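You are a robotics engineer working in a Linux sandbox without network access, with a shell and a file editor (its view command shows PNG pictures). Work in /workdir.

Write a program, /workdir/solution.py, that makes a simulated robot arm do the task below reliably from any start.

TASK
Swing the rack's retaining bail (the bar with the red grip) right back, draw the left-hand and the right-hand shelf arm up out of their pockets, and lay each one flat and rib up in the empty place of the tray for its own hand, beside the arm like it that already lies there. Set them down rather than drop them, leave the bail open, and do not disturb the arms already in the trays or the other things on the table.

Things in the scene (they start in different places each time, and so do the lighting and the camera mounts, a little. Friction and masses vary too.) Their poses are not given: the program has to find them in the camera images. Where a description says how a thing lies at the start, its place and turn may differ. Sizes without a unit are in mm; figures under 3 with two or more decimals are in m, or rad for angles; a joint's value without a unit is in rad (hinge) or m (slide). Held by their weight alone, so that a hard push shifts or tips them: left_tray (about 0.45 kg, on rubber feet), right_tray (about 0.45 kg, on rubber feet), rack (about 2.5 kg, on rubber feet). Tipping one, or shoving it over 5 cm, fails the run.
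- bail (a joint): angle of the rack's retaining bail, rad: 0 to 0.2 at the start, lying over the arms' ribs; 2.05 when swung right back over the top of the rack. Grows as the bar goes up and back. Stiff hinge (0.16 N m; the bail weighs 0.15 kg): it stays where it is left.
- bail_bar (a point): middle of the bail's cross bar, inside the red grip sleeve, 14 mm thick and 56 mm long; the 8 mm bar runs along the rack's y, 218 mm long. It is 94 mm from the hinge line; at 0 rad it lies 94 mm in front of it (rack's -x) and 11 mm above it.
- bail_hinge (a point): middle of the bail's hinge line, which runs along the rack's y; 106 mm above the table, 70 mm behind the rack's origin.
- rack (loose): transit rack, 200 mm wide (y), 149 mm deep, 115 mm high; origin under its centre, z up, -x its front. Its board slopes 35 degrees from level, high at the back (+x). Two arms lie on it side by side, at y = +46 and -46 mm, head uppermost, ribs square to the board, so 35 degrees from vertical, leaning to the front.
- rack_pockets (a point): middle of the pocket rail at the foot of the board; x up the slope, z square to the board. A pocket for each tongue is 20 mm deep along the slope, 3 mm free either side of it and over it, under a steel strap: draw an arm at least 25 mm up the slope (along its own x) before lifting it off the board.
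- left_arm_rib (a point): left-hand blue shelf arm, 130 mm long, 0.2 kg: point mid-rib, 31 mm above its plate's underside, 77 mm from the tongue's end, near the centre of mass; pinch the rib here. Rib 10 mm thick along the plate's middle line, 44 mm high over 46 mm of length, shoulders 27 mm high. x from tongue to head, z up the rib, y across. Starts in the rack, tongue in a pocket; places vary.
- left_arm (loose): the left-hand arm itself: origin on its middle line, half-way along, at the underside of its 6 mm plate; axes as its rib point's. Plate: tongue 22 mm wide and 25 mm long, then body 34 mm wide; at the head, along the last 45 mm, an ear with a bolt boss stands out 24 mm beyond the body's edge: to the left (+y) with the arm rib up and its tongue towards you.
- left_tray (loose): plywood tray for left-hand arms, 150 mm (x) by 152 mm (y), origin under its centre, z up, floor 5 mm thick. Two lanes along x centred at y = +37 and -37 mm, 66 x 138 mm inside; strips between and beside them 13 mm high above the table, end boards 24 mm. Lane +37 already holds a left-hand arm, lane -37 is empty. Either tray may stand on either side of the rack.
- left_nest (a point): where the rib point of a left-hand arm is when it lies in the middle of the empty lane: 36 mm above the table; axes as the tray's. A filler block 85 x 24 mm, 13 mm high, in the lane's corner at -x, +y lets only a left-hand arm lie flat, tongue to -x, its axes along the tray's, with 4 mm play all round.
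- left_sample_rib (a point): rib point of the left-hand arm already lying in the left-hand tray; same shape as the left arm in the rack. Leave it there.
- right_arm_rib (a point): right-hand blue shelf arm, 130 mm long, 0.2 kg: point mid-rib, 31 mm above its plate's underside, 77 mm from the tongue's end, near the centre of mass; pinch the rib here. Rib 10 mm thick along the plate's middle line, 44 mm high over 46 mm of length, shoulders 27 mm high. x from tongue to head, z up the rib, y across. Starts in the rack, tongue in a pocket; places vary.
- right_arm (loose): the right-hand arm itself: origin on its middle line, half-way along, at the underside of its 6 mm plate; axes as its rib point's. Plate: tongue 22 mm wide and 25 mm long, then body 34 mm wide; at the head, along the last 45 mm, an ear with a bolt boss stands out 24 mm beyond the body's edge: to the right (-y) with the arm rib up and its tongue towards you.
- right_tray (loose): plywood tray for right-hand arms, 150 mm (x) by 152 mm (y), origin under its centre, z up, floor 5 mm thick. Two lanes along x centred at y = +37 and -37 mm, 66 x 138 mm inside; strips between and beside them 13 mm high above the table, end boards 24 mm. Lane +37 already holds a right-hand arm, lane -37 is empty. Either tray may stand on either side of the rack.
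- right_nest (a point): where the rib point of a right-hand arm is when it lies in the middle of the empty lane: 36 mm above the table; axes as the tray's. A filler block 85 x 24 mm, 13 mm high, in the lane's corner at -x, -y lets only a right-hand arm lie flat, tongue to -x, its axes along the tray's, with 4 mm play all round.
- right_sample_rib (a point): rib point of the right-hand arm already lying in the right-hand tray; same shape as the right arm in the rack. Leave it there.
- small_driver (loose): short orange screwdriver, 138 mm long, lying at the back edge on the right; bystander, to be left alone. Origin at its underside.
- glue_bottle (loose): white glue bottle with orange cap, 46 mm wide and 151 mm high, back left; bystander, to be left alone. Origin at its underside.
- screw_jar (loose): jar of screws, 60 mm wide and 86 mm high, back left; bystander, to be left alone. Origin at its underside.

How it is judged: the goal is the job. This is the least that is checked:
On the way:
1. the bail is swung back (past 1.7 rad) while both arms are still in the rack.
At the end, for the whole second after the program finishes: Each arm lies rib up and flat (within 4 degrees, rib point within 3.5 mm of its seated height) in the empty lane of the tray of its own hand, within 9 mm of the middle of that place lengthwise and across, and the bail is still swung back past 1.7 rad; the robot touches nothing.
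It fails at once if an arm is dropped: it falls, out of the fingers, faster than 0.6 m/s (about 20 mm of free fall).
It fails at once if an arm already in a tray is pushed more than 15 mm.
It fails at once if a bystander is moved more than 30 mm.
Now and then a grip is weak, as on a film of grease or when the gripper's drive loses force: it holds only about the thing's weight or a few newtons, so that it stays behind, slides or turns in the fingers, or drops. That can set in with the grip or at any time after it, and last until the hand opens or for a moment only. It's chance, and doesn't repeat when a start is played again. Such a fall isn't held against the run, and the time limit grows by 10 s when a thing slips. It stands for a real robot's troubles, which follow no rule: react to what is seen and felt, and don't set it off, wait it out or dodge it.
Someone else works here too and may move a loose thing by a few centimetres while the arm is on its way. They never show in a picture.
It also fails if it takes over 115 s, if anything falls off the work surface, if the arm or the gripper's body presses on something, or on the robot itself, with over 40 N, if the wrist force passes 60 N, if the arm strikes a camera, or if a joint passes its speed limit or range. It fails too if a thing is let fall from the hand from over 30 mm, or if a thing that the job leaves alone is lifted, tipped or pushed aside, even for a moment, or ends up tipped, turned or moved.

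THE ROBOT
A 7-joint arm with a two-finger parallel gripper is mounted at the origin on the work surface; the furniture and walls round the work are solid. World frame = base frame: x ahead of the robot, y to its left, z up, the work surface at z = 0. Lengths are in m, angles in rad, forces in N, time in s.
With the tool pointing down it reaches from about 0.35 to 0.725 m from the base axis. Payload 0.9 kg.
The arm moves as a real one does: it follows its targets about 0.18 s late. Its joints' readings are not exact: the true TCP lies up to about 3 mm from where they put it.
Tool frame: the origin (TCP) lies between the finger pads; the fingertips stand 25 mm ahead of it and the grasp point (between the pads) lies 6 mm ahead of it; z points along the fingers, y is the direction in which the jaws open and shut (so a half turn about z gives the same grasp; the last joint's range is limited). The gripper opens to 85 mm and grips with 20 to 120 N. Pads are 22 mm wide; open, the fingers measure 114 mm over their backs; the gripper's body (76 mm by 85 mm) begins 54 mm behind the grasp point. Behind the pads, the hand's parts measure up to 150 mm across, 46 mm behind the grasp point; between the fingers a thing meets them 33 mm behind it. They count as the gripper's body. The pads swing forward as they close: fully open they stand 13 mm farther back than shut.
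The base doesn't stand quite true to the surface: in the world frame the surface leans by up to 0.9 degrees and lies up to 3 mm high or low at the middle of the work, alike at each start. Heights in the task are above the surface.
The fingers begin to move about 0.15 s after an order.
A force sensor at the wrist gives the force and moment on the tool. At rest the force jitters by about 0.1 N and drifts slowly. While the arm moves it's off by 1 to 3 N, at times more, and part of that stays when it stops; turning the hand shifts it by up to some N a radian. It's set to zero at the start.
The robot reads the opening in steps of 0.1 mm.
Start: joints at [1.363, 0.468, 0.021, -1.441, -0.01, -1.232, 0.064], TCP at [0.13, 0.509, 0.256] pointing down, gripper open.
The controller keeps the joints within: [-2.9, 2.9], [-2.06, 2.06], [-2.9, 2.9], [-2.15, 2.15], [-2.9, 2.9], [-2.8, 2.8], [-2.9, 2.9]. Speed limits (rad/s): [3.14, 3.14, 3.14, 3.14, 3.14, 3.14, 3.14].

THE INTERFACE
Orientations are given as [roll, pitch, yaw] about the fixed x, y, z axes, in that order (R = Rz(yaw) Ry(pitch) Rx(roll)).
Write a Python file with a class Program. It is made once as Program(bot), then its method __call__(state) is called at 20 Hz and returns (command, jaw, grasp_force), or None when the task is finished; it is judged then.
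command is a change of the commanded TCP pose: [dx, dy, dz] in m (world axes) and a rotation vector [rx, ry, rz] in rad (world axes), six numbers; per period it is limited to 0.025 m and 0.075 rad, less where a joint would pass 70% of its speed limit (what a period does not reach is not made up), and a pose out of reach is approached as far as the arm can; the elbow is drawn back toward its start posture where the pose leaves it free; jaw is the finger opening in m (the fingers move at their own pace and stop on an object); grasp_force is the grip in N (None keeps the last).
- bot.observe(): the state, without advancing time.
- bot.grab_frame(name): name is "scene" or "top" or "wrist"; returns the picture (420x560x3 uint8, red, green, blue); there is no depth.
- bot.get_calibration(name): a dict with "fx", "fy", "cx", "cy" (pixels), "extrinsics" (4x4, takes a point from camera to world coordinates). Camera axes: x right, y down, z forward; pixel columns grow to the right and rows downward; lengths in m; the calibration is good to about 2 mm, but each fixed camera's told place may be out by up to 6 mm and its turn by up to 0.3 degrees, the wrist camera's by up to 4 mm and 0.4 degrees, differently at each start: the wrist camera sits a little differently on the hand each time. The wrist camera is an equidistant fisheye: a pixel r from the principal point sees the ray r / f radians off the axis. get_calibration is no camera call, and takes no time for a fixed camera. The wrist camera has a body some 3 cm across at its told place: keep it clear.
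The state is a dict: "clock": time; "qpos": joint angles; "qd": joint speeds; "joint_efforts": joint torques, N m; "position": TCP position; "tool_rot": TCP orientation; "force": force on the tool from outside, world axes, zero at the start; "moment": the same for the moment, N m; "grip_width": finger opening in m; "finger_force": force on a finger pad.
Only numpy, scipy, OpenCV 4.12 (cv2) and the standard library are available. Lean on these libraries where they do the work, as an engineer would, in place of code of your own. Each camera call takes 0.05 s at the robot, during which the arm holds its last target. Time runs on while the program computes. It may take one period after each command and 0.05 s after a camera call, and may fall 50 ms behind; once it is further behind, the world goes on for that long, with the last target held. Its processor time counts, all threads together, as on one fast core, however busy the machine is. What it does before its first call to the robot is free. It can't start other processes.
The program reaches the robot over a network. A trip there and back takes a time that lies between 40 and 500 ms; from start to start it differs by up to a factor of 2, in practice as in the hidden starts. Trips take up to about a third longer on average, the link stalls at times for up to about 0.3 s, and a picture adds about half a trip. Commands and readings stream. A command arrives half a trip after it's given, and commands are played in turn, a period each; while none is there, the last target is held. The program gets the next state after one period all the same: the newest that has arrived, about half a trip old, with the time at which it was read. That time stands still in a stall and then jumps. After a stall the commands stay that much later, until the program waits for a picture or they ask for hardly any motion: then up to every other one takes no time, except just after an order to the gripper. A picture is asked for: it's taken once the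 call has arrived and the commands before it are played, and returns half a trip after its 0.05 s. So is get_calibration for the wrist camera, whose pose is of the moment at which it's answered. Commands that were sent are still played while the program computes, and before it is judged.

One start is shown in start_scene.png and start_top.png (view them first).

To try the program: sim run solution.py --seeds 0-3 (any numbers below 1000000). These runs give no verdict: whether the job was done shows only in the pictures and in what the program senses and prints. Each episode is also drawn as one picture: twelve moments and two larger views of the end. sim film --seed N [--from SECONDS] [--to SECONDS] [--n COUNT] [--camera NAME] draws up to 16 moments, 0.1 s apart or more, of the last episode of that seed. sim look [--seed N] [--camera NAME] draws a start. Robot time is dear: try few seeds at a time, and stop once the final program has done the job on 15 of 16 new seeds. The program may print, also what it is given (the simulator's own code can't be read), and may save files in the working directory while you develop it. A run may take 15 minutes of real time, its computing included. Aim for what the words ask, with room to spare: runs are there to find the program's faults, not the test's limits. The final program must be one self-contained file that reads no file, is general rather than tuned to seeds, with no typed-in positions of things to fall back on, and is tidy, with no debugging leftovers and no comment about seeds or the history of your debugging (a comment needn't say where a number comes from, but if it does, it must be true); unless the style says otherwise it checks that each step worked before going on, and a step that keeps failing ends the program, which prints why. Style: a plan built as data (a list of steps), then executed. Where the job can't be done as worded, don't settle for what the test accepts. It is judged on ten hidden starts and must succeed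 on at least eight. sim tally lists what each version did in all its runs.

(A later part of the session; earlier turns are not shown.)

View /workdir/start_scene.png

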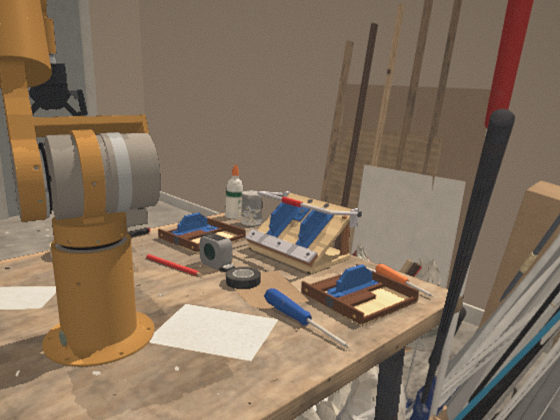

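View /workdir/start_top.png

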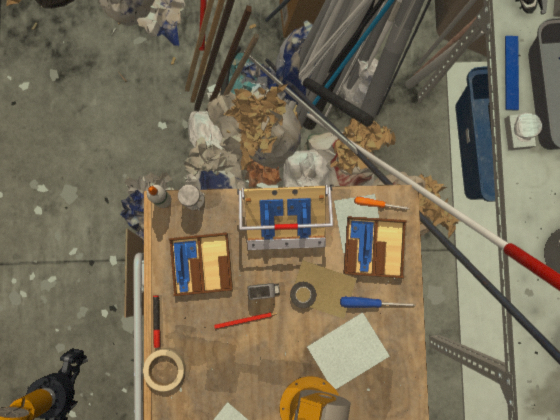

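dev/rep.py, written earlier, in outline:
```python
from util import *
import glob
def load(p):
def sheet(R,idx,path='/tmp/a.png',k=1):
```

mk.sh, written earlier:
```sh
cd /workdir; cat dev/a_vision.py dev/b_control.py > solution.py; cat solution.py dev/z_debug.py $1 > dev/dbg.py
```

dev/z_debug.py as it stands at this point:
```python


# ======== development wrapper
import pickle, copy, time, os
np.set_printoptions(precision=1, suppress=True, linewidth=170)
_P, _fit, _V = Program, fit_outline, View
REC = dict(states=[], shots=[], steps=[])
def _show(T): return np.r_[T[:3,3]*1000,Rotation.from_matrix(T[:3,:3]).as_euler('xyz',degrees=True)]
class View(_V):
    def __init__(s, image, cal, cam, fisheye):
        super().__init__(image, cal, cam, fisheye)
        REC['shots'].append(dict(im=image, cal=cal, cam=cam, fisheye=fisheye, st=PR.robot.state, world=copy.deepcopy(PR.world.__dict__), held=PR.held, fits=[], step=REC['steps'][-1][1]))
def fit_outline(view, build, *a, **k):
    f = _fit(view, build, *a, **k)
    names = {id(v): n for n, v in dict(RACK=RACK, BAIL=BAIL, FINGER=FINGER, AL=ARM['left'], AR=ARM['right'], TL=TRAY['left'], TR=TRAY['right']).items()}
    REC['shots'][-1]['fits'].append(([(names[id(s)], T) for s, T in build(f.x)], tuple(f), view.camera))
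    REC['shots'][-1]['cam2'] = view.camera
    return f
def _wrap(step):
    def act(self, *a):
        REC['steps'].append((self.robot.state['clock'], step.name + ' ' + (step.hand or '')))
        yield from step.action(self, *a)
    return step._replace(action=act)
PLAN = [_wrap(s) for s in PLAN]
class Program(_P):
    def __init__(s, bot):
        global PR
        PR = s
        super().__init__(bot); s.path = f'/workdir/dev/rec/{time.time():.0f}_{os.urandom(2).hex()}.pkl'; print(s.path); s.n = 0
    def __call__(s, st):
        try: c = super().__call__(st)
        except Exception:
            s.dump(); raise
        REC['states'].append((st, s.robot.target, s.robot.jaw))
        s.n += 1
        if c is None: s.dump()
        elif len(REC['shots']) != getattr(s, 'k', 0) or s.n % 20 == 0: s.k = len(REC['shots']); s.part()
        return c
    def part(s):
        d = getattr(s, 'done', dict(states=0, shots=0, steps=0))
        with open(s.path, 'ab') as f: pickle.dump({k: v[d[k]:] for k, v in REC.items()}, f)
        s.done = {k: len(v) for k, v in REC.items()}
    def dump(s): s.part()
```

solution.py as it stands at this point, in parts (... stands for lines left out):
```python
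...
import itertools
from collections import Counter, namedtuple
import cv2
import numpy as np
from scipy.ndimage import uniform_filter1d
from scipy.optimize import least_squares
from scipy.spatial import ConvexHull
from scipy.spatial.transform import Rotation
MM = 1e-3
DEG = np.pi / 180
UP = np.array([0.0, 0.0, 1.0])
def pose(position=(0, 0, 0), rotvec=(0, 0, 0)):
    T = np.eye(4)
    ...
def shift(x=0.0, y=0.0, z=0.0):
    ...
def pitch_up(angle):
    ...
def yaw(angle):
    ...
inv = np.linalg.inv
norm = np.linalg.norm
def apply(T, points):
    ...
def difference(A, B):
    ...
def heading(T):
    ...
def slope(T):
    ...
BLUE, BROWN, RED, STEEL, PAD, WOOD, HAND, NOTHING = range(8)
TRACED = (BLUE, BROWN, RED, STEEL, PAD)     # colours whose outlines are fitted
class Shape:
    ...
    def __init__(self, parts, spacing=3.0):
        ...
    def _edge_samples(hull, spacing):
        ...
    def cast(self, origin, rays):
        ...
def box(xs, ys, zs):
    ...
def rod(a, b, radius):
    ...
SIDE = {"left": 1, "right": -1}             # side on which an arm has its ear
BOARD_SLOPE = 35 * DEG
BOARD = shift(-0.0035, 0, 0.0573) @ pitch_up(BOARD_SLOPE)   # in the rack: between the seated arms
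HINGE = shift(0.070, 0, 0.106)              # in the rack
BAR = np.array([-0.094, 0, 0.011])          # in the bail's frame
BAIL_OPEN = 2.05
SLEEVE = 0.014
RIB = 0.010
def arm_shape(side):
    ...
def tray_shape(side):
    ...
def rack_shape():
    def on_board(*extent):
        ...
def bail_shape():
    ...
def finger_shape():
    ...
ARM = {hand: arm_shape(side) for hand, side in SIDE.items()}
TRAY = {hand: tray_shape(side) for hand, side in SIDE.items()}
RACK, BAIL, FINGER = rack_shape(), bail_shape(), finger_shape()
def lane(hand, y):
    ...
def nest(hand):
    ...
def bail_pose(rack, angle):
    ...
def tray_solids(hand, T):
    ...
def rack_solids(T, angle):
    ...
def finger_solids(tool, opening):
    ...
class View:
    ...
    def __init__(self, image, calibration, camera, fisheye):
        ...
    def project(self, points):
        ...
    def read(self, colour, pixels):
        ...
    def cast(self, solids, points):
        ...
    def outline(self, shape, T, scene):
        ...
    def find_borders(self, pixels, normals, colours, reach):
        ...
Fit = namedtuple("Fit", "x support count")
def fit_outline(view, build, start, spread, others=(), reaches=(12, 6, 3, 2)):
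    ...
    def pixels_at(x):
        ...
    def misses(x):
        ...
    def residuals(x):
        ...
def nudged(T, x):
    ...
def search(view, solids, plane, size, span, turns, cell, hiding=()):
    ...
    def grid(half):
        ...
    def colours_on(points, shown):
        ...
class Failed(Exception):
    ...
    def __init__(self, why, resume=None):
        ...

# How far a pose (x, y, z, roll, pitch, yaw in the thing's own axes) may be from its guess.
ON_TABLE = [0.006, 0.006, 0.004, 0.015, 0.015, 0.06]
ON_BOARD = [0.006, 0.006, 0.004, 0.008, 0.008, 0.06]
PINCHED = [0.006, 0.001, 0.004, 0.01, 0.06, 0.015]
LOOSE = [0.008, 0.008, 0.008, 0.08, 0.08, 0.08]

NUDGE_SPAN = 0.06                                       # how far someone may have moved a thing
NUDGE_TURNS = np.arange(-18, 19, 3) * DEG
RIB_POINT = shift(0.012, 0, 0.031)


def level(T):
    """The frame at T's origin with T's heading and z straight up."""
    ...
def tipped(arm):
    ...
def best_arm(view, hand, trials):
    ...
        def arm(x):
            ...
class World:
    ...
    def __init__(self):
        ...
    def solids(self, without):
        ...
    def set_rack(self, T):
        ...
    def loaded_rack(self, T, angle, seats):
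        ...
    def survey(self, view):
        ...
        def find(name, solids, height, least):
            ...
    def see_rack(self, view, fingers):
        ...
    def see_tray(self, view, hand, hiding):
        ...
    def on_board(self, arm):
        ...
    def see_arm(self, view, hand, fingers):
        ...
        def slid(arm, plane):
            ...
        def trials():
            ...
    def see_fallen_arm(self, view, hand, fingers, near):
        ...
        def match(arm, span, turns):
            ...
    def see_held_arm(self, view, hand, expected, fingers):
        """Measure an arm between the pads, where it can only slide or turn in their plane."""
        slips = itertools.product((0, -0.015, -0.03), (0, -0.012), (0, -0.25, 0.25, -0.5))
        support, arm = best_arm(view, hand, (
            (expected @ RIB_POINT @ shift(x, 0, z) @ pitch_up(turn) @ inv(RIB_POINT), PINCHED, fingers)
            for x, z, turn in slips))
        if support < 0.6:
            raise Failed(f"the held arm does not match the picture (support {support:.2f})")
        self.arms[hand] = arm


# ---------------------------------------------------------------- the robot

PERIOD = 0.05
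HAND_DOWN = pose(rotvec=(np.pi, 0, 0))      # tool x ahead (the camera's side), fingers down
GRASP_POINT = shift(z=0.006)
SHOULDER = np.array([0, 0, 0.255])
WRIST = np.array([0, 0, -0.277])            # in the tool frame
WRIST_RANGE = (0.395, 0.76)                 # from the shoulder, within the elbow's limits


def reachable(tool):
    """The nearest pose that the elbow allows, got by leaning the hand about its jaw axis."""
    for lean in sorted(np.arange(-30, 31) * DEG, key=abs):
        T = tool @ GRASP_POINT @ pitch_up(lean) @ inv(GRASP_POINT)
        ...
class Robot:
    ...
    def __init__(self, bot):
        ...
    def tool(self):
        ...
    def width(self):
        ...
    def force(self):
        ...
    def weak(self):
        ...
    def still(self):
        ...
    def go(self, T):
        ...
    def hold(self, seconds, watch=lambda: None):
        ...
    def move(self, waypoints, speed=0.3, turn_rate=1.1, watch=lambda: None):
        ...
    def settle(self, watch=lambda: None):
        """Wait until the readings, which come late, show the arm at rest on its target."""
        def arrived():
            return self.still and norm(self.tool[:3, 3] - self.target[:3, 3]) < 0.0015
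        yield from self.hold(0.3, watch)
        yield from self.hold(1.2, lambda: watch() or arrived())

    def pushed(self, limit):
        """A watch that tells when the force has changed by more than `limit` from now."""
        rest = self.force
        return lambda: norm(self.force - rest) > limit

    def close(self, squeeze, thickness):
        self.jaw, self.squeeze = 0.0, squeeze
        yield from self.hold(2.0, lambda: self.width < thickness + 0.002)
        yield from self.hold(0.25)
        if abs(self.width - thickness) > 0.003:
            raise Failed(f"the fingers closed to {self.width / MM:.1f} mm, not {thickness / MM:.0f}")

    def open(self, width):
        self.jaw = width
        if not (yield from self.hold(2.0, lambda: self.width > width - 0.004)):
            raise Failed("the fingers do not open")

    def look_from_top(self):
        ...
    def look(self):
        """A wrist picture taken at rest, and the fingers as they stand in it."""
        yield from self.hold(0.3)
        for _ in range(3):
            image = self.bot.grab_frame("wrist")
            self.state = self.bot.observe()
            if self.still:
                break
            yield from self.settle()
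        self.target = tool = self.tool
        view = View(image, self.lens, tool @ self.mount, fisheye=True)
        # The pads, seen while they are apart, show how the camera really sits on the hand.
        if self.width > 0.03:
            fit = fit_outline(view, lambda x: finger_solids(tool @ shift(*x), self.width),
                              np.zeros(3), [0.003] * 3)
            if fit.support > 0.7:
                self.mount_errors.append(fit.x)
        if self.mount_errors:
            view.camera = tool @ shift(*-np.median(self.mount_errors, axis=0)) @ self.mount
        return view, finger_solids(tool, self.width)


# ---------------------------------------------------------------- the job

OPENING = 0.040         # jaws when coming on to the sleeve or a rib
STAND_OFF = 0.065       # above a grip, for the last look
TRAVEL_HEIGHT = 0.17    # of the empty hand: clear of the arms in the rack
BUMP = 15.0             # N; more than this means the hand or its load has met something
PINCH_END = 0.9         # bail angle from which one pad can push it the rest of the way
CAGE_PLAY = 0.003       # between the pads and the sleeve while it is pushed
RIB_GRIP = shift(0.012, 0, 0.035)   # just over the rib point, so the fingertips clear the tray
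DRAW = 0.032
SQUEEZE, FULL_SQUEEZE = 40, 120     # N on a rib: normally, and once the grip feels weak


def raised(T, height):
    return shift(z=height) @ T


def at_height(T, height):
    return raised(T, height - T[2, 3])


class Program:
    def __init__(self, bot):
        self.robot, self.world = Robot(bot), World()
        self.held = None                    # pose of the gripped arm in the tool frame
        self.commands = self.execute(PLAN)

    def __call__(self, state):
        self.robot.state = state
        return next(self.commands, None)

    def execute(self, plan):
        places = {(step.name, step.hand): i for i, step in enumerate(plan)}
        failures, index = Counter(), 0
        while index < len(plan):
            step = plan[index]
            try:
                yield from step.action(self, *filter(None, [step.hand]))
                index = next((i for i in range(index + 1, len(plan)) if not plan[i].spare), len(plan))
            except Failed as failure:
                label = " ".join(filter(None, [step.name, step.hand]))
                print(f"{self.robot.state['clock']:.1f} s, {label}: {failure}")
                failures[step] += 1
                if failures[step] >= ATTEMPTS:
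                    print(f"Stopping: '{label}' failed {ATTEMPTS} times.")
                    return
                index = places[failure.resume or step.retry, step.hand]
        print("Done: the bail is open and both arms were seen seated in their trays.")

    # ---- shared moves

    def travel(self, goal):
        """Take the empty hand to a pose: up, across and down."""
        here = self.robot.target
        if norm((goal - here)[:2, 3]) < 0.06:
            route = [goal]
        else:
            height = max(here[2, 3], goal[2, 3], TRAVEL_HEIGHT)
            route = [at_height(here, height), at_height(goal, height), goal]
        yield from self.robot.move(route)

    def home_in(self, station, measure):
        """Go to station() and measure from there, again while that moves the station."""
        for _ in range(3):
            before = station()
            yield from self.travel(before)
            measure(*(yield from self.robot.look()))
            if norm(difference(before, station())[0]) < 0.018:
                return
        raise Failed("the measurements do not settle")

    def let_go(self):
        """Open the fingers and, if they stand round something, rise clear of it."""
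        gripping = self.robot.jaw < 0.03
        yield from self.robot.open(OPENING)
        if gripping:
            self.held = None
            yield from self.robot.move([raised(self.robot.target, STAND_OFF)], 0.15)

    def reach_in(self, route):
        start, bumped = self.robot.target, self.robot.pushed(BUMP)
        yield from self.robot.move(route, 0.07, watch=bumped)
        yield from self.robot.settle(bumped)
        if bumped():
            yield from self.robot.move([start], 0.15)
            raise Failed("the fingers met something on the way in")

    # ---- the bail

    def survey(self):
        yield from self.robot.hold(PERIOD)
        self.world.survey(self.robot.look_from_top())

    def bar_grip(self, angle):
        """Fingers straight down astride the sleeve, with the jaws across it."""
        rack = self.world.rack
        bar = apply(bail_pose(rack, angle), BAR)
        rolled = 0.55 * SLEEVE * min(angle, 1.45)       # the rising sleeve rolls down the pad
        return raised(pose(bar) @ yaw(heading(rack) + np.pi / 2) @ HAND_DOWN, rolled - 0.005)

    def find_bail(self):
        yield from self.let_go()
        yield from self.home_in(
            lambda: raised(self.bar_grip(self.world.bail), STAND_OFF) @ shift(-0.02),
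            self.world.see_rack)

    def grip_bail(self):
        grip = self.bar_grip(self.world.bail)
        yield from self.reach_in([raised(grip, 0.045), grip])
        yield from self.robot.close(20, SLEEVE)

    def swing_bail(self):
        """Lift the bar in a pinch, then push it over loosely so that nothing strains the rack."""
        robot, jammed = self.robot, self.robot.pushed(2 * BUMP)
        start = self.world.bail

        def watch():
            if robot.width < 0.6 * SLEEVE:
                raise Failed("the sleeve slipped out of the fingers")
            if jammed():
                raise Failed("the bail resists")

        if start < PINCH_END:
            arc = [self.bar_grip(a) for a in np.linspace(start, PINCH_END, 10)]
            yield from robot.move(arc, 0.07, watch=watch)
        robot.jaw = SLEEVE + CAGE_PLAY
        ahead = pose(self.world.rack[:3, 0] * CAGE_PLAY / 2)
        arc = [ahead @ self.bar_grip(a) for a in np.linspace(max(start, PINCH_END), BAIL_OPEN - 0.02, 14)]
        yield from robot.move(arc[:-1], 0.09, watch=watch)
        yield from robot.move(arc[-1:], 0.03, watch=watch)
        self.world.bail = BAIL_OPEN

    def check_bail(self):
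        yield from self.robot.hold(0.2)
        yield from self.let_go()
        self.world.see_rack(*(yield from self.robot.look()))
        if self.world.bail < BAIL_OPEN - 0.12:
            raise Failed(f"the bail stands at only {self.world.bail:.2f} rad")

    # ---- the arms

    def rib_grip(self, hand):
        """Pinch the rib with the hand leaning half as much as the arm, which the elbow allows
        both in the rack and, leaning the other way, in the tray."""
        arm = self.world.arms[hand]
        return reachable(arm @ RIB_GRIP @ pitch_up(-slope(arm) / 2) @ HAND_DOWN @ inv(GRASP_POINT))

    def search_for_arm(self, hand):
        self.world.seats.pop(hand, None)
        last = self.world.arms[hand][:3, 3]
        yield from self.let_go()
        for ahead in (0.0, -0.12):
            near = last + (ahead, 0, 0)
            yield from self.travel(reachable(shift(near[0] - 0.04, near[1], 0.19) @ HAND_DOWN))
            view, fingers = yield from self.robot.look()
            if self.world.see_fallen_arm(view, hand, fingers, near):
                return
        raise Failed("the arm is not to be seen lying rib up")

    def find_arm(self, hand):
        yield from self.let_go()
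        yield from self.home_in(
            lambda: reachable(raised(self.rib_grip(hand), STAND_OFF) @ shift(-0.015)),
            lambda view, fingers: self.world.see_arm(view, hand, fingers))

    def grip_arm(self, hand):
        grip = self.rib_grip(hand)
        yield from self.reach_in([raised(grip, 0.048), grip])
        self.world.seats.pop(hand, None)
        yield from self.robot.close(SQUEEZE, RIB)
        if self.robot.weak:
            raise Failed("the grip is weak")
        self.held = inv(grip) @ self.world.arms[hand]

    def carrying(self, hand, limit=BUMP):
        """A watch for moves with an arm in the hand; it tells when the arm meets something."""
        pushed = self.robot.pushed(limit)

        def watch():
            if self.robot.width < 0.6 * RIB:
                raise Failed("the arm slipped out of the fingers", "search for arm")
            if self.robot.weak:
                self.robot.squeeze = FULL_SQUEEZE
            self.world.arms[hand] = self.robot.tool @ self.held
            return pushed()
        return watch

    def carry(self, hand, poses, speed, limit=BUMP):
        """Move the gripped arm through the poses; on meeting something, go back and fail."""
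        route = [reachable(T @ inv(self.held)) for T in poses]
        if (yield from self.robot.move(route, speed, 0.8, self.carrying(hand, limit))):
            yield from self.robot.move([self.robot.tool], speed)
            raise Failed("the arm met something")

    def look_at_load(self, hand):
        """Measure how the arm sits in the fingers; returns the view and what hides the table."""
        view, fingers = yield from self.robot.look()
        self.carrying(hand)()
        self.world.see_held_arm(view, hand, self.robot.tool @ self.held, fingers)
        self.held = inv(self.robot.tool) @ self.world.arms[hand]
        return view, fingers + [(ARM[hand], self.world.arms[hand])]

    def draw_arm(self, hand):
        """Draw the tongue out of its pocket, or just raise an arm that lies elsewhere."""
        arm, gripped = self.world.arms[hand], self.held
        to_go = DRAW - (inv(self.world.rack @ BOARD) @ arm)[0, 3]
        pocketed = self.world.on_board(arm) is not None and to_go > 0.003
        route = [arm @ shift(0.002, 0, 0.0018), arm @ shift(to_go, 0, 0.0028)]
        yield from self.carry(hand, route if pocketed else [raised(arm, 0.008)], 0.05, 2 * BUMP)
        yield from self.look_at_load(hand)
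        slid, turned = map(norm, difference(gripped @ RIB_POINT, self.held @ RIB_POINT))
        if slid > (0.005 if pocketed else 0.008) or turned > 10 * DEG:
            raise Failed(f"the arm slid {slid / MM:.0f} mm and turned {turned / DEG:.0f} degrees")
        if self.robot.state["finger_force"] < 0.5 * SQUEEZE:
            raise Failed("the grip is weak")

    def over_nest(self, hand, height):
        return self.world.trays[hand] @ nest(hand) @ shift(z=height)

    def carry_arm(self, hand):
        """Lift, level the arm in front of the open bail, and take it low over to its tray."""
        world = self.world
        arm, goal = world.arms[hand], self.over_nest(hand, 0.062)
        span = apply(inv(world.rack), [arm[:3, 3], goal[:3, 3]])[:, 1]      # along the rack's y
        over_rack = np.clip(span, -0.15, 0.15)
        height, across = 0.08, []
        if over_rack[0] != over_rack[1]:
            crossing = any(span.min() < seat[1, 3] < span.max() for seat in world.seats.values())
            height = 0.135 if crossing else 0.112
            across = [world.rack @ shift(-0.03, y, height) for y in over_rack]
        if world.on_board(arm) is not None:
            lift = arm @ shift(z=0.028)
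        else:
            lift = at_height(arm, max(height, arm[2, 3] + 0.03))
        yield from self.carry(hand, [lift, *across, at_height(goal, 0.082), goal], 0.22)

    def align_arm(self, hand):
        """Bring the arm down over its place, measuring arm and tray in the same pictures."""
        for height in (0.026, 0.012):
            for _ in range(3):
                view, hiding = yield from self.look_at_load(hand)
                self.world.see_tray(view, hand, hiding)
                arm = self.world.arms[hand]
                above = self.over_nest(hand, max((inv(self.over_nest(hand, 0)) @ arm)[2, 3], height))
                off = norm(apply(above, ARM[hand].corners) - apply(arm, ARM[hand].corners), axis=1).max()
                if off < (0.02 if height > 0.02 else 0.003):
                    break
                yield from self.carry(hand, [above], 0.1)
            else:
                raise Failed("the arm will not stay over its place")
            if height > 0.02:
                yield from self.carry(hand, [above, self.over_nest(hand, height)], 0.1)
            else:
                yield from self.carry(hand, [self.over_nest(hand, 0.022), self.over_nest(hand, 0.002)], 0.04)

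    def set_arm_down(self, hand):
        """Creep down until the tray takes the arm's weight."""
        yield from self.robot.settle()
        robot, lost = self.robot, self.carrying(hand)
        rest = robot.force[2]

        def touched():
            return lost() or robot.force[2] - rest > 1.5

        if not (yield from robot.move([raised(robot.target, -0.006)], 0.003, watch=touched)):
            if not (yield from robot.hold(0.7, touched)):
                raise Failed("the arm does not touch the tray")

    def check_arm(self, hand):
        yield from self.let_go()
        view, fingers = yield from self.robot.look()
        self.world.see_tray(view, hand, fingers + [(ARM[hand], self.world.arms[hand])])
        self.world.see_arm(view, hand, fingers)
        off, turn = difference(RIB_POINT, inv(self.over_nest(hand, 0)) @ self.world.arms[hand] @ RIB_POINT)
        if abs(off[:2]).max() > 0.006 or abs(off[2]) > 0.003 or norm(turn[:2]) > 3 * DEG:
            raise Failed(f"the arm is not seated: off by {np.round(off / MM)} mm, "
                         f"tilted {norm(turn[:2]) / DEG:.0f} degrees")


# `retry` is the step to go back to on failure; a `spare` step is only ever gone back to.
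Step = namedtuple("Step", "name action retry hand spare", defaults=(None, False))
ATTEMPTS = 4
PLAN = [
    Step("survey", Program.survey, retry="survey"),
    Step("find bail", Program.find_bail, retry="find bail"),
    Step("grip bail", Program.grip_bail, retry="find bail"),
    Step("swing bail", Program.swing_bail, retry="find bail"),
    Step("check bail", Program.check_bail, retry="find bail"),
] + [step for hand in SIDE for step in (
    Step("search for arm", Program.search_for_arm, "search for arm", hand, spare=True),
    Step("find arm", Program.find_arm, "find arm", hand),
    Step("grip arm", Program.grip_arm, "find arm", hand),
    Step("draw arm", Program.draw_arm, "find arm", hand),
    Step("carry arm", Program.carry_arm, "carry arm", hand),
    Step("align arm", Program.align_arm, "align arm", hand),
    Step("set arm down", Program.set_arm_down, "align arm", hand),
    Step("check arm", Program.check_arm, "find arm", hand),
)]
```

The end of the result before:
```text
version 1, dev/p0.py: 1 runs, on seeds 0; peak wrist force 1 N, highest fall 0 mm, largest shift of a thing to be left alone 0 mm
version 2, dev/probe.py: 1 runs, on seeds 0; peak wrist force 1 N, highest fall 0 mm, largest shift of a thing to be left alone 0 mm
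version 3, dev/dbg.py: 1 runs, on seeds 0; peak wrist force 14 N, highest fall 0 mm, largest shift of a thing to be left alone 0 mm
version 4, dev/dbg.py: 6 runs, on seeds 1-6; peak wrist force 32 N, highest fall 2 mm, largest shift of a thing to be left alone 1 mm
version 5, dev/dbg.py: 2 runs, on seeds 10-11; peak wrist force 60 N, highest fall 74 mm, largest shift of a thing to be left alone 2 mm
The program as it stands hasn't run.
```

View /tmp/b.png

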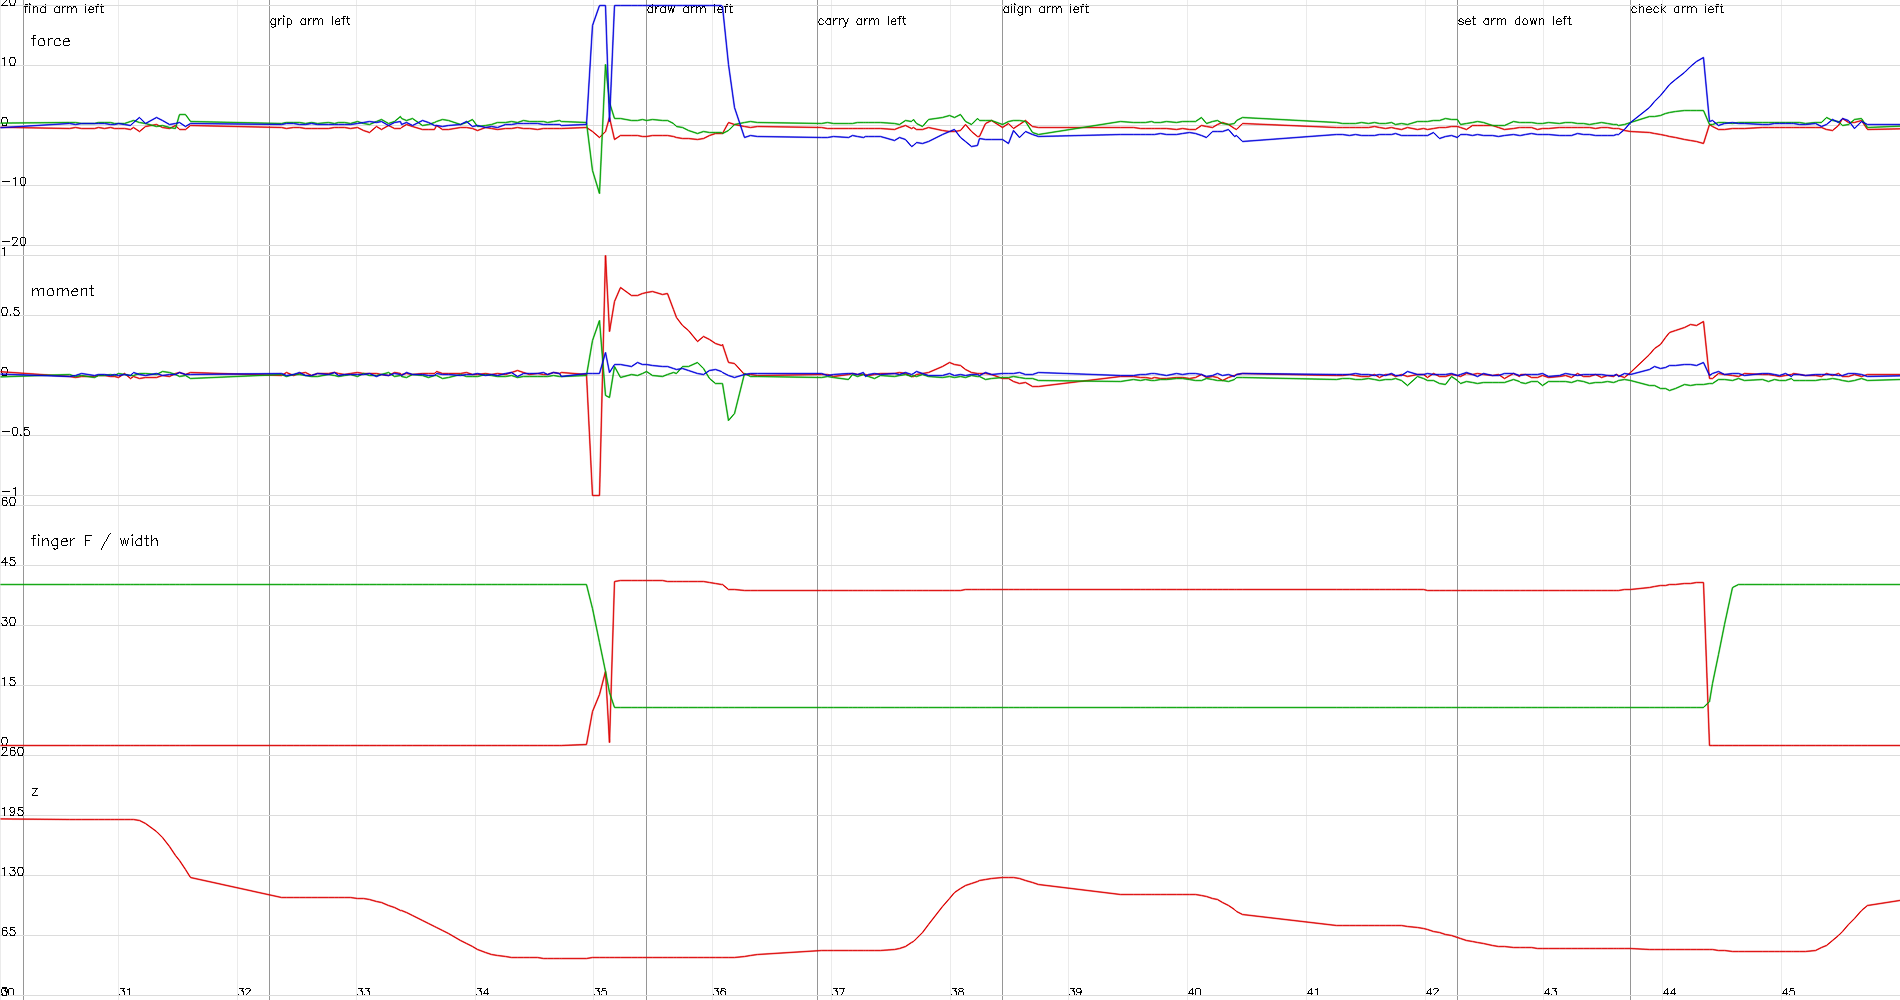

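```bash
cd /workdir && cat > dev/moved.py <<'E'
from rep import *
np.set_printoptions(precision=1)
fe=[]
for p in sorted(glob.glob('dev/rec/*.pkl'))[int(sys.argv[1]):]:
    R=load(p);out=[];sup={}
    for i,s in enumerate(R['shots']):
        w=s['world'];best={}
        for so,f,_ in s['fits']:
            if f[1]>=best.get(so[0][0],(0,0))[0]: best[so[0][0]]=(f[1],so[0][1],f[0])
        for n,(q,T,x) in best.items():
            sup[n[0]]=min(sup.get(n[0],1),q)
            if n=='FINGER': 
                if i==1: fe.append(x*1000)
                continue
            P={'RACK':w['rack'],'TL':w['trays']['left'],'TR':w['trays']['right'],'AL':w['arms']['left'],'AR':w['arms']['right']}[n]
            if n[0]=='A' and s['held'] is not None: P=toolpose(s['st'])@s['held']
            d,r=difference(P,T)
            if norm(d)>(.012 if n[0]!='A' or s['held'] is None else .003) or norm(r)>4*DEG: out.append(f"   {i} {s['step']} {n} {d*1000} {r/DEG}")
    S=[s[0] for s in R['states']];weak=[round(s['clock'],1) for a,s,b in zip(S,S[3:],S[6:]) if all(.008<k['grip_width']<.0145 for k in (a,s,b)) and s['finger_force']<(30 if s['grip_width']<.011 else 12)]
    print(p,round(S[-1]['clock']),{k:round(v,2) for k,v in sup.items()},'weak',weak[:1],weak[-1:]);print(*out,sep='\n',end='\n' if out else '')
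print(np.mean(fe,0),np.std(fe,0),len(fe))
E
python3 dev/moved.py 0
```

```text
dev/rec/1799215418.pkl 52 {'F': 0.91, 'R': 0.87, 'A': 0.95, 'T': 0.87} weak [] []
dev/rec/1799215534_0.pkl 58 {'F': 0.89, 'R': 0.84, 'A': 0.99, 'T': 0.83} weak [22.5] [23.3]
dev/rec/1799215534_1.pkl 53 {'F': 0.91, 'R': 0.84, 'A': 0.87, 'T': 0.84} weak [23.6] [25.3]
   9 draw arm left AL [-24.5   1.  -19.2] [ 0.2 -0.3  0.1]
   10 find arm left AL [ 3.4 -0.2 -4.3] [ 0.9 -3.8  1.7]
   11 draw arm left AL [-1.5 -0.2  4.1] [0.1 2.6 0.2]
   12 find arm left AL [-21.7   2.9 -24.9] [-0.7 -1.8 -1. ]
   14 draw arm left AL [-1.5 -0.1  4.1] [0.1 2.7 0.2]
   15 find arm left AL [-22.1   2.1 -25.3] [ 0.2 -1.8 -1. ]
dev/rec/1799215534_2.pkl 39 {'F': 0.87, 'R': 0.86, 'A': 0.74, 'T': 0.9} weak [] []
dev/rec/1799215534_3.pkl 56 {'F': 0.92, 'R': 0.85, 'A': 0.78, 'T': 0.88} weak [] []
dev/rec/1799215593_0.pkl 55 {'F': 0.92, 'R': 0.85, 'A': 0.97, 'T': 0.9} weak [] []
dev/rec/1799215593_1.pkl 55 {'F': 0.9, 'R': 0.87, 'A': 0.84, 'T': 0.82} weak [] []
dev/rec/1799215846_59c2.pkl 65 {'F': 0.92, 'R': 0.87, 'A': 0.93, 'T': 0.89} weak [] []
   5 search for arm left AL [   0.1   23.6 -102.5] [-1.7 -0.2 -5.1]
dev/rec/1799215846_d1f4.pkl 34 {'F': 0.9, 'R': 0.87, 'A': 0.99} weak [22.6] [22.7]
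   5 search for arm left AL [-112.4  -99.1 -138.2] [   1.9   -1.1 -100.9]
[-1.2  0.5 -0.8] [2.  1.4 1.7] 9
```

```bash
cd /workdir && cat > dev/t5.py <<'E'
import sys;sys.path.insert(0,'/workdir')
from rep import load,show,toolpose,time,pickle
import solution as S
from solution import *
np.set_printoptions(precision=0)
log,sh=pickle.load(open('dev/probe1.pkl','rb'));cal=sh[0]['cal'];E=cal['extrinsics']
sc=[];_s=S.search
def s2(*a,**k):
    r=_s(*a,**k);sc.append(round(r[0],2));return r
S.search=s2
for i in list(range(1,9))+list(range(11,27)):
    im=cv2.imread(f'pics/look_{i}.png')[...,::-1];v=View(im,cal,E,False);w=World();sc.clear();w.survey(v)
    m=(v.maps[RED]>.3)[170:215,125:185];ys,xs=np.nonzero(m);d=E[:3,:3]@[(xs.mean()+125-cal['cx'])/cal['fx'],(ys.mean()+170-cal['cy'])/cal['fy'],1];b=E[:3,3]+d*(.14-E[2,3])/d[2]
    h=max(SIDE,key=lambda h:w.trays[h][1,3]);c=apply(w.trays[h]@nest(h),[.114,.0115,.127])
    print(i,sc,show(w.rack)[[0,1,5]],show(w.trays['left'])[[0,1,5]],show(w.trays['right'])[[0,1,5]],'cam-bottle',(b-c)[:2]*1000)
E
python3 dev/t5.py
```

```text
1 [0.94, 0.94, 0.92, 0.69] [477. 114.   0.] [405. 330.   4.] [ 396. -156.   -8.] cam-bottle [26. 83.]
2 [0.93, 0.94, 0.94, 0.71] [501. 111.   4.] [438. 342.  -4.] [ 450. -117.   -4.] cam-bottle [ 18. 101.]
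3 [0.95, 0.95, 0.93, 0.69] [486.  84.  -4.] [426. 294.  -4.] [ 426. -147.   -4.] cam-bottle [ 19. 145.]
4 [0.91, 0.94, 0.94, 0.71] [492.  60.   0.] [ 462. -195.    8.] [402. 291.   0.] cam-bottle [ 40. 114.]
5 [0.93, 0.93, 0.94, 0.71] [465. 117.   0.] [399. 354.  -4.] [ 408. -171.    0.] cam-bottle [ 9. 93.]
6 [0.92, 0.91, 0.94, 0.7] [474. 111.   4.] [405. 336.   4.] [ 423. -162.    0.] cam-bottle [20. 86.]
7 [0.91, 0.8, 0.93, 0.7] [486. 105.   4.] [ 417. -159.   -4.] [393. 306.   4.] cam-bottle [nan nan]
8 [0.95, 0.93, 0.93, 0.7] [495.  72. -12.] [393. 321.   8.] [ 438. -147.   -4.] cam-bottle [ 42. 105.]
11 [0.93, 0.94, 0.94, 0.7] [477.  66.   4.] [ 426. -171.    0.] [387. 354.  -4.] cam-bottle [30. 68.]
12 [0.9, 0.94, 0.93, 0.69] [480.  87.   4.] [ 417. -153.    4.] [399. 327.  -8.] cam-bottle [39. 79.]
13 [0.92, 0.91, 0.91, 0.68] [486. 120.  -4.] [405. 342.   8.] [ 420. -141.    0.] cam-bottle [nan nan]
14 [0.95, 0.95, 0.92, 0.69] [462. 105.   0.] [ 408. -186.   -8.] [387. 345.   0.] cam-bottle [34. 47.]
15 [0.91, 0.92, 0.91, 0.69] [483. 114.  -4.] [438. 345.  -8.] [ 420. -102.    0.] cam-bottle [ 11. 114.]
16 [0.94, 0.94, 0.94, 0.71] [504.  84.   4.] [435. 330.  -8.] [ 450. -183.    8.] cam-bottle [nan nan]
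17 [0.92, 0.95, 0.91, 0.69] [483.  57.   0.] [ 411. -186.    0.] [402. 306.   8.] cam-bottle [12. 84.]
18 [0.93, 0.92, 0.93, 0.7] [474. 102.  -4.] [ 405. -201.   -4.] [417. 315.   4.] cam-bottle [nan nan]
19 [0.92, 0.95, 0.93, 0.69] [495.  63.  -4.] [417. 324.   4.] [ 435. -186.   -8.] cam-bottle [12. 77.]
20 [0.94, 0.94, 0.92, 0.7] [498.  87.   0.] [ 444. -150.    4.] [423. 342.   4.] cam-bottle [nan nan]
21 [0.91, 0.93, 0.89, 0.67] [483.  69.  -8.] [ 426. -153.    4.] [366. 279.   4.] cam-bottle [ 74. 107.]
22 [0.92, 0.92, 0.94, 0.71] [474.  90.  12.] [ 405. -144.    0.] [390. 288.   8.] cam-bottle [nan nan]
23 [0.85, 0.93, 0.92, 0.69] [504. 117.   0.] [ 423. -144.    8.] [420. 330.  -4.] cam-bottle [17. 86.]
24 [0.93, 0.89, 0.89, 0.66] [480. 150.   0.] [ 378. -153.   -4.] [396. 360.  -4.] cam-bottle [nan nan]
25 [0.89, 0.92, 0.94, 0.7] [468.  42.  -4.] [ 429. -180.    4.] [411. 333.   4.] cam-bottle [10. 40.]
26 [0.94, 0.94, 0.92, 0.69] [492. 117.   0.] [435. 330.  -4.] [417. -96.  -4.] cam-bottle [ 21. 121.]
/workdir/dev/t5.py:13: RuntimeWarning: Mean of empty slice.
  m=(v.maps[RED]>.3)[170:215,125:185];ys,xs=np.nonzero(m);d=E[:3,:3]@[(xs.mean()+125-cal['cx'])/cal['fx'],(ys.mean()+170-cal['cy'])/cal['fy'],1];b=E[:3,3]+d*(.14-E[2,3])/d[2]
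numpy/_core/_methods.py:144: RuntimeWarning: invalid value encountered in scalar divide
  ret = ret.dtype.type(ret / rcount)
```

```bash
cd /workdir && python3 - <<'E'
s=open('dev/b_control.py').read()
def rep(a,b):
    global s
    assert s.count(a)==1,a
    s=s.replace(a,b)
rep("WRIST_RANGE = (0.395, 0.76) ","WRIST_RANGE = (0.38, 0.76)  ")
rep("NUDGE_SPAN = 0.06 ","NUDGE_SPAN = 0.07 ")
rep('''    def pushed(self, limit):''','''    def recoil(self):
        """Jump back to the pose of the latest reading, undoing what was sent since."""
        yield from self.go(self.tool)
        yield from self.settle()
        self.target = self.tool

    def pushed(self, limit):''')
rep('''        yield from self.hold(2.0, lambda: self.width < thickness + 0.002)
        yield from self.hold(0.25)
''','''        yield from self.hold(2.5, lambda: self.width < thickness + 0.002)
        yield from self.hold(0.6, lambda: not self.weak)
        yield from self.hold(0.15)
''')
rep("self.hold(2.0, lambda: self.width > width - 0.004)","self.hold(3.0, lambda: self.width > width - 0.004)")
rep('''        yield from self.hold(0.3)
        for _ in range(3):''','''        yield from self.hold(0.4)
        for _ in range(3):''')
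rep('''OPENING = 0.040         # jaws when coming on to the sleeve or a rib
''','''# How to come on to a grip: jaw opening, speed, and the force that means a collision.  A stray
# arm may lie among clutter, so the fingers keep over its plate and creep.
Approach = namedtuple("Approach", "opening speed bump")
USUAL, WARY = Approach(0.040, 0.07, 15.0), Approach(0.022, 0.009, 5.0)

''')
rep('''        self.held = None                    # pose of the gripped arm in the tool frame
''','''        self.approach = USUAL
        self.astride = False                # the fingers are down round the sleeve or a rib
        self.held = None                    # pose of the gripped arm in the tool frame
        self.leans = itertools.cycle(np.array([0, -15, 15]) * DEG)
        self.lean = next(self.leans)        # of the hand on a stray arm; changed after a collision
''')
a=s.index("    def let_go(self)");b=s.index("    # ---- the bail")
s=s[:a]+'''    def let_go(self):
        """If the fingers stand round something, open them and rise clear of it."""
        if self.astride:
            yield from self.robot.open(self.approach.opening)
            yield from self.robot.move([raised(self.robot.target, STAND_OFF)], 0.15)
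        self.astride, self.held = False, None

    def choose(self, approach):
        self.approach, self.robot.jaw = approach, approach.opening

    def reach_in(self, grip):
        """Bring the open fingers straight down on to a grip, or near enough to take hold."""
        robot = self.robot
        yield from robot.move([raised(grip, 0.05)], 0.07)
        self.astride, bumped = True, robot.pushed(self.approach.bump)
        if ((yield from robot.move([grip], self.approach.speed, watch=bumped))
                or (yield from robot.settle(bumped))):
            yield from robot.recoil()
            yield from robot.move([raised(robot.target, 0.003)])
            if robot.target[2, 3] > grip[2, 3] + 0.012:
                self.lean = next(self.leans)
                raise Failed("the hand met something on the way in")

'''+s[b:]
rep('''        yield from self.hold(0.3, watch)
        yield from self.hold(1.2, lambda: watch() or arrived())
''','''        yield from self.hold(0.3, watch)
        yield from self.hold(1.5, lambda: watch() or arrived())
        return watch()
''')
rep('''        yield from self.let_go()
        yield from self.home_in(
            lambda: raised(self.bar_grip''','''        yield from self.let_go()
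        self.choose(USUAL)
        yield from self.home_in(
            lambda: raised(self.bar_grip''')
rep('''        grip = self.bar_grip(self.world.bail)
        yield from self.reach_in([raised(grip, 0.045), grip])
''','''        yield from self.reach_in(self.bar_grip(self.world.bail))
''')
rep('''        def watch():
            if robot.width < 0.6 * SLEEVE:''','''        def watch():
            x, _, z = apply(inv(self.world.rack @ HINGE), robot.target[:3, 3])
            self.world.bail = np.arctan2(z, -x) - np.arctan2(BAR[2], -BAR[0])
            if robot.width < 0.6 * SLEEVE:''')
rep("        self.world.bail = BAIL_OPEN\n","")
a=s.index("    def rib_grip(");b=s.index("    def carrying(")
s=s[:a]+'''    def stray(self, hand):
        return self.world.on_board(self.world.arms[hand]) is None

    def rib_grip(self, hand):
        """Pinch the rib with the hand leaning half as much as the arm, which the elbow allows
        both in the rack and, leaning the other way, in the tray."""
        arm = self.world.arms[hand]
        higher, lean = (0.004, self.lean) if self.stray(hand) else (0, 0)
        return reachable(arm @ RIB_GRIP @ shift(z=higher) @ pitch_up(lean - slope(arm) / 2)
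                         @ HAND_DOWN @ inv(GRASP_POINT))

    def over_rib(self, hand):
        return reachable(raised(self.rib_grip(hand), STAND_OFF) @ shift(-0.015))

    def search_for_arm(self, hand):
        """Find an arm that has fallen; one that fell into its place only needs checking."""
        self.world.seats.pop(hand, None)
        last = self.world.arms[hand][:3, 3]
        yield from self.let_go()
        self.choose(USUAL)
        for near in (last, last - (0.12, 0, 0)):
            yield from self.travel(reachable(shift(near[0] - 0.04, near[1], 0.19) @ HAND_DOWN))
            view, fingers = yield from self.robot.look()
            if self.world.see_fallen_arm(view, hand, fingers, near):
                break
        else:
            raise Failed("the arm is not to be seen lying rib up")
        if norm(difference(self.over_nest(hand, 0), self.world.arms[hand])[0]) < 0.012:
            yield from self.travel(self.over_rib(hand))
            return "check arm"
        return "find arm"

    def find_arm(self, hand):
        yield from self.let_go()
        self.choose(USUAL)
        yield from self.home_in(lambda: self.over_rib(hand),
                                lambda view, fingers: self.world.see_arm(view, hand, fingers))

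    def grip_arm(self, hand):
        self.choose(WARY if self.stray(hand) else USUAL)
        yield from self.reach_in(self.rib_grip(hand))
        self.world.seats.pop(hand, None)
        yield from self.robot.close(SQUEEZE, RIB)
        if self.robot.weak:
            raise Failed("the grip is weak")
        self.held = inv(self.robot.target) @ self.world.arms[hand]

'''+s[b:]
rep('''            yield from self.robot.move([self.robot.tool], speed)
''','''            yield from self.robot.recoil()
''')
rep('''                yield from step.action(self, *filter(None, [step.hand]))
                index = next((i for i in range(index + 1, len(plan)) if not plan[i].spare), len(plan))
''','''                goto = yield from step.action(self, *filter(None, [step.hand]))
                index = places[goto, step.hand] if goto else index + 1
                while index < len(plan) and plan[index].spare:
                    index += 1
''')
a=s.index("    def align_arm(");b=s.index("    def set_arm_down(")
s=s[:a]+'''    def centre_arm(self, hand, lowest, tolerance):
        """Measure arm and tray in one picture, and correct until the arm is over its place."""
        for _ in range(3):
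            view, hiding = yield from self.look_at_load(hand)
            self.world.see_tray(view, hand, hiding)
            local = inv(self.over_nest(hand, 0)) @ self.world.arms[hand]
            centred = self.over_nest(hand, max(local[2, 3], lowest))
            ends = np.array([(-0.065, 0, 0), (0.065, 0, 0)])
            if abs(apply(local, ends) - ends)[:, :2].max() < tolerance:
                return centred
            yield from self.carry(hand, [centred], 0.1)
        raise Failed("the arm will not stay over its place")

    def align_arm(self, hand):
        centred = yield from self.centre_arm(hand, HOVER, 0.02)
        yield from self.carry(hand, [centred, self.over_nest(hand, HOVER)], 0.1)

    def lower_arm(self, hand):
        yield from self.centre_arm(hand, HOVER, 0.004)
        yield from self.carry(hand, [self.over_nest(hand, h) for h in (HOVER - 0.003, 0.003)], 0.04)

'''+s[b:]
rep("DRAW = 0.032\n","DRAW = 0.032\nHOVER = 0.026           # over the tray's floor: just clear of its end boards\n")
rep('''    Step("set arm down"''','''    Step("lower arm", Program.lower_arm, "align arm", hand),
    Step("set arm down"''')
rep("raised(robot.target, -0.006)], 0.003","raised(robot.target, -0.007)], 0.003")
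rep("robot.hold(0.7, touched)","robot.hold(1.0, touched)")
rep('''        slips = itertools.product(''','''        others = fingers + [solid for solid in self.solids(without=[hand]) if solid[0] in ARM.values()]
        slips = itertools.product(''')
rep("inv(RIB_POINT), PINCHED, fingers)","inv(RIB_POINT), PINCHED, others)")
open('dev/b_control.py','w').write(s)
d=open('dev/z_debug.py').read().replace("        yield from step.action(self, *a)","        return (yield from step.action(self, *a))");open('dev/z_debug.py','w').write(d)
E
cat >> dev/z_drop.py <<'E'

_rng = np.random.default_rng()
def _jolt(T):
    a = _rng.uniform(0, 6.28); return T @ shift(.04*np.cos(a), .04*np.sin(a)) @ yaw(_rng.uniform(-.15, .15))
_survey = World.survey
def _s(self, view):
    _survey(self, view)
    self.set_rack(_jolt(self.rack))
    for h in SIDE: self.trays[h] = _jolt(self.trays[h])
World.survey = _s
E
sh dev/mk.sh dev/z_drop.py; sim run dev/dbg.py --seeds 12-15; python3 dev/moved.py -4
```

```text
seed 12: ran (89.86 s, 3.43 s of it while the program computed)
  peaks (forces smoothed over 0.04 s; joint_speed as a share of its limit): {'wrist_N': 14.49, 'joint_speed': 0.39}
  printed:
    /workdir/dev/rec/1799216173_f302.pkl
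    25.6 s, draw arm left: the arm slid 33 mm and turned 2 degrees
    test drop at tick 47
    38.0 s, align arm left: the arm slipped out of the fingers
    Done: the bail is open and both arms were seen seated in their trays.
seed 13: ran (84.4 s, 2.9 s of it while the program computed)
  peaks (forces smoothed over 0.04 s; joint_speed as a share of its limit): {'wrist_N': 24.86, 'joint_speed': 0.44}
  printed:
    /workdir/dev/rec/1799216173_c565.pkl
    test drop at tick 23
    29.1 s, carry arm left: the arm slipped out of the fingers
    Done: the bail is open and both arms were seen seated in their trays.
seed 14: ran (54.31 s, 6.82 s of it while the program computed)
  peaks (forces smoothed over 0.04 s; joint_speed as a share of its limit): {'wrist_N': 15.41, 'joint_speed': 0.34}
  printed:
    /workdir/dev/rec/1799216174_86a8.pkl
    test drop at tick 42
    30.3 s, align arm left: the arm slipped out of the fingers
    36.0 s, search for arm left: the arm is not to be seen lying rib up
    40.9 s, search for arm left: the arm is not to be seen lying rib up
    46.6 s, search for arm left: the arm is not to be seen lying rib up
    52.4 s, search for arm left: the arm is not to be seen lying rib up
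    Stopping: 'search for arm left' failed 4 times.
seed 15: ran (54.15 s, 2.68 s of it while the program computed)
  peaks (forces smoothed over 0.04 s; joint_speed as a share of its limit): {'wrist_N': 14.85, 'joint_speed': 0.4}
  printed:
    /workdir/dev/rec/1799216174_fb5b.pkl
    test drop at tick 39
    29.9 s, carry arm left: the arm slipped out of the fingers
    48.9 s, align arm left: the left tray does not match the picture (support 0.43)
    50.1 s, align arm left: the left tray does not match the picture (support 0.46)
    51.4 s, align arm left: the left tray does not match the picture (support 0.48)
    52.5 s, align arm left: the left tray does not match the picture (support 0.47)
    Stopping: 'align arm left' failed 4 times.
seed 12 drawn, picture: /workdir/pics/film_15_12.png
seed 13 drawn, picture: /workdir/pics/film_15_13.png
seed 14 drawn, picture: /workdir/pics/film_15_14.png
seed 15 drawn, picture: /workdir/pics/film_15_15.png
4 run
dev/rec/1799216173_c565.pkl 82 {'F': 0.92, 'R': 0.86, 'A': 0.88, 'T': 0.85} weak [] []
   1 find bail  RACK [12.  34.   1.9] [-0.3 -1.5 -5.8]
   6 search for arm left AL [-119.9  -17.  -140.7] [ -1.1  -0.3 -69.2]
   9 align arm left TL [-30.3 -32.4  -3.4] [-0.6 -0.2 -8.7]
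   15 align arm right TR [-34.  -27.2   0.6] [-1.  -0.2  9. ]
dev/rec/1799216173_f302.pkl 88 {'F': 0.91, 'R': 0.84, 'A': 0.82, 'T': 0.85} weak [23.7] [26.2]
   1 find bail  RACK [40.7 -4.2  1.4] [-0.7 -0.9 -6.9]
   5 draw arm left AL [-24.    1.2 -21.2] [ 0.2 -1.6 -0.2]
   9 search for arm left AL [  -0.7   68.5 -119.4] [-2.2 -5.4  3. ]
   12 align arm left TL [-32.3  18.9  -1.1] [-0.5 -0.1  2.8]
   18 align arm right TR [ 25.5 -38.2   2.3] [-0.7 -0.3 -8.1]
dev/rec/1799216174_86a8.pkl 52 {'F': 0.91, 'R': 0.81, 'A': 0.27} weak [] []
   1 find bail  RACK [20.8 28.9  2.1] [-0.6 -1.2  0.7]
   7 search for arm left AL [-25.5 -52.4 -96.8] [ -0.3   7.4 -23.3]
   8 search for arm left AL [-156.8   79.3 -113. ] [  5.2  -0.4 -80.4]
   9 search for arm left AL [-16.8 -47.7 -86.9] [  7.    6.5 -19.6]
   10 search for arm left AL [-150.2   74.   -92.8] [-11.1 -21.1 -72.8]
   11 search for arm left AL [-24.4 -51.5 -97.4] [  6.5  15.  -24.9]
   12 search for arm left AL [-156.2   79.2 -106.3] [ 10.6   8.  -81.5]
   13 search for arm left AL [-24.2 -51.6 -98.5] [  9.5  19.  -25.7]
   14 search for arm left AL [-151.6   74.5  -97.7] [-10.2 -19.9 -73.4]
dev/rec/1799216174_fb5b.pkl 52 {'F': 0.91, 'R': 0.83, 'A': 0.73, 'T': 0.43} weak [] []
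   1 find bail  RACK [41.9 -4.6  1.3] [-1.1 -1.2  2.2]
   6 search for arm left AL [  7.8  27.4 -85.6] [-0.8  1.1  1.8]
   8 draw arm left AL [-0.4 -0.2  3.2] [1.4 9.1 0.8]
   9 align arm left AL [ 0.8 -0.1 -5.6] [ -2.3 -12.   -0.8]
   9 align arm left TL [31.1 21.1  1.4] [-0.1 -0.1  6.3]
   10 align arm left TL [31.4 21.1  1.7] [-0.  -0.2  6.3]
   11 align arm left TL [31.4 21.1  1.7] [-0.  -0.1  6.3]
   12 align arm left TL [31.4 21.1  1.8] [-0.1 -0.1  6.3]
[-0.2  0.3 -3.4] [1.1 2.1 0.5] 4
```

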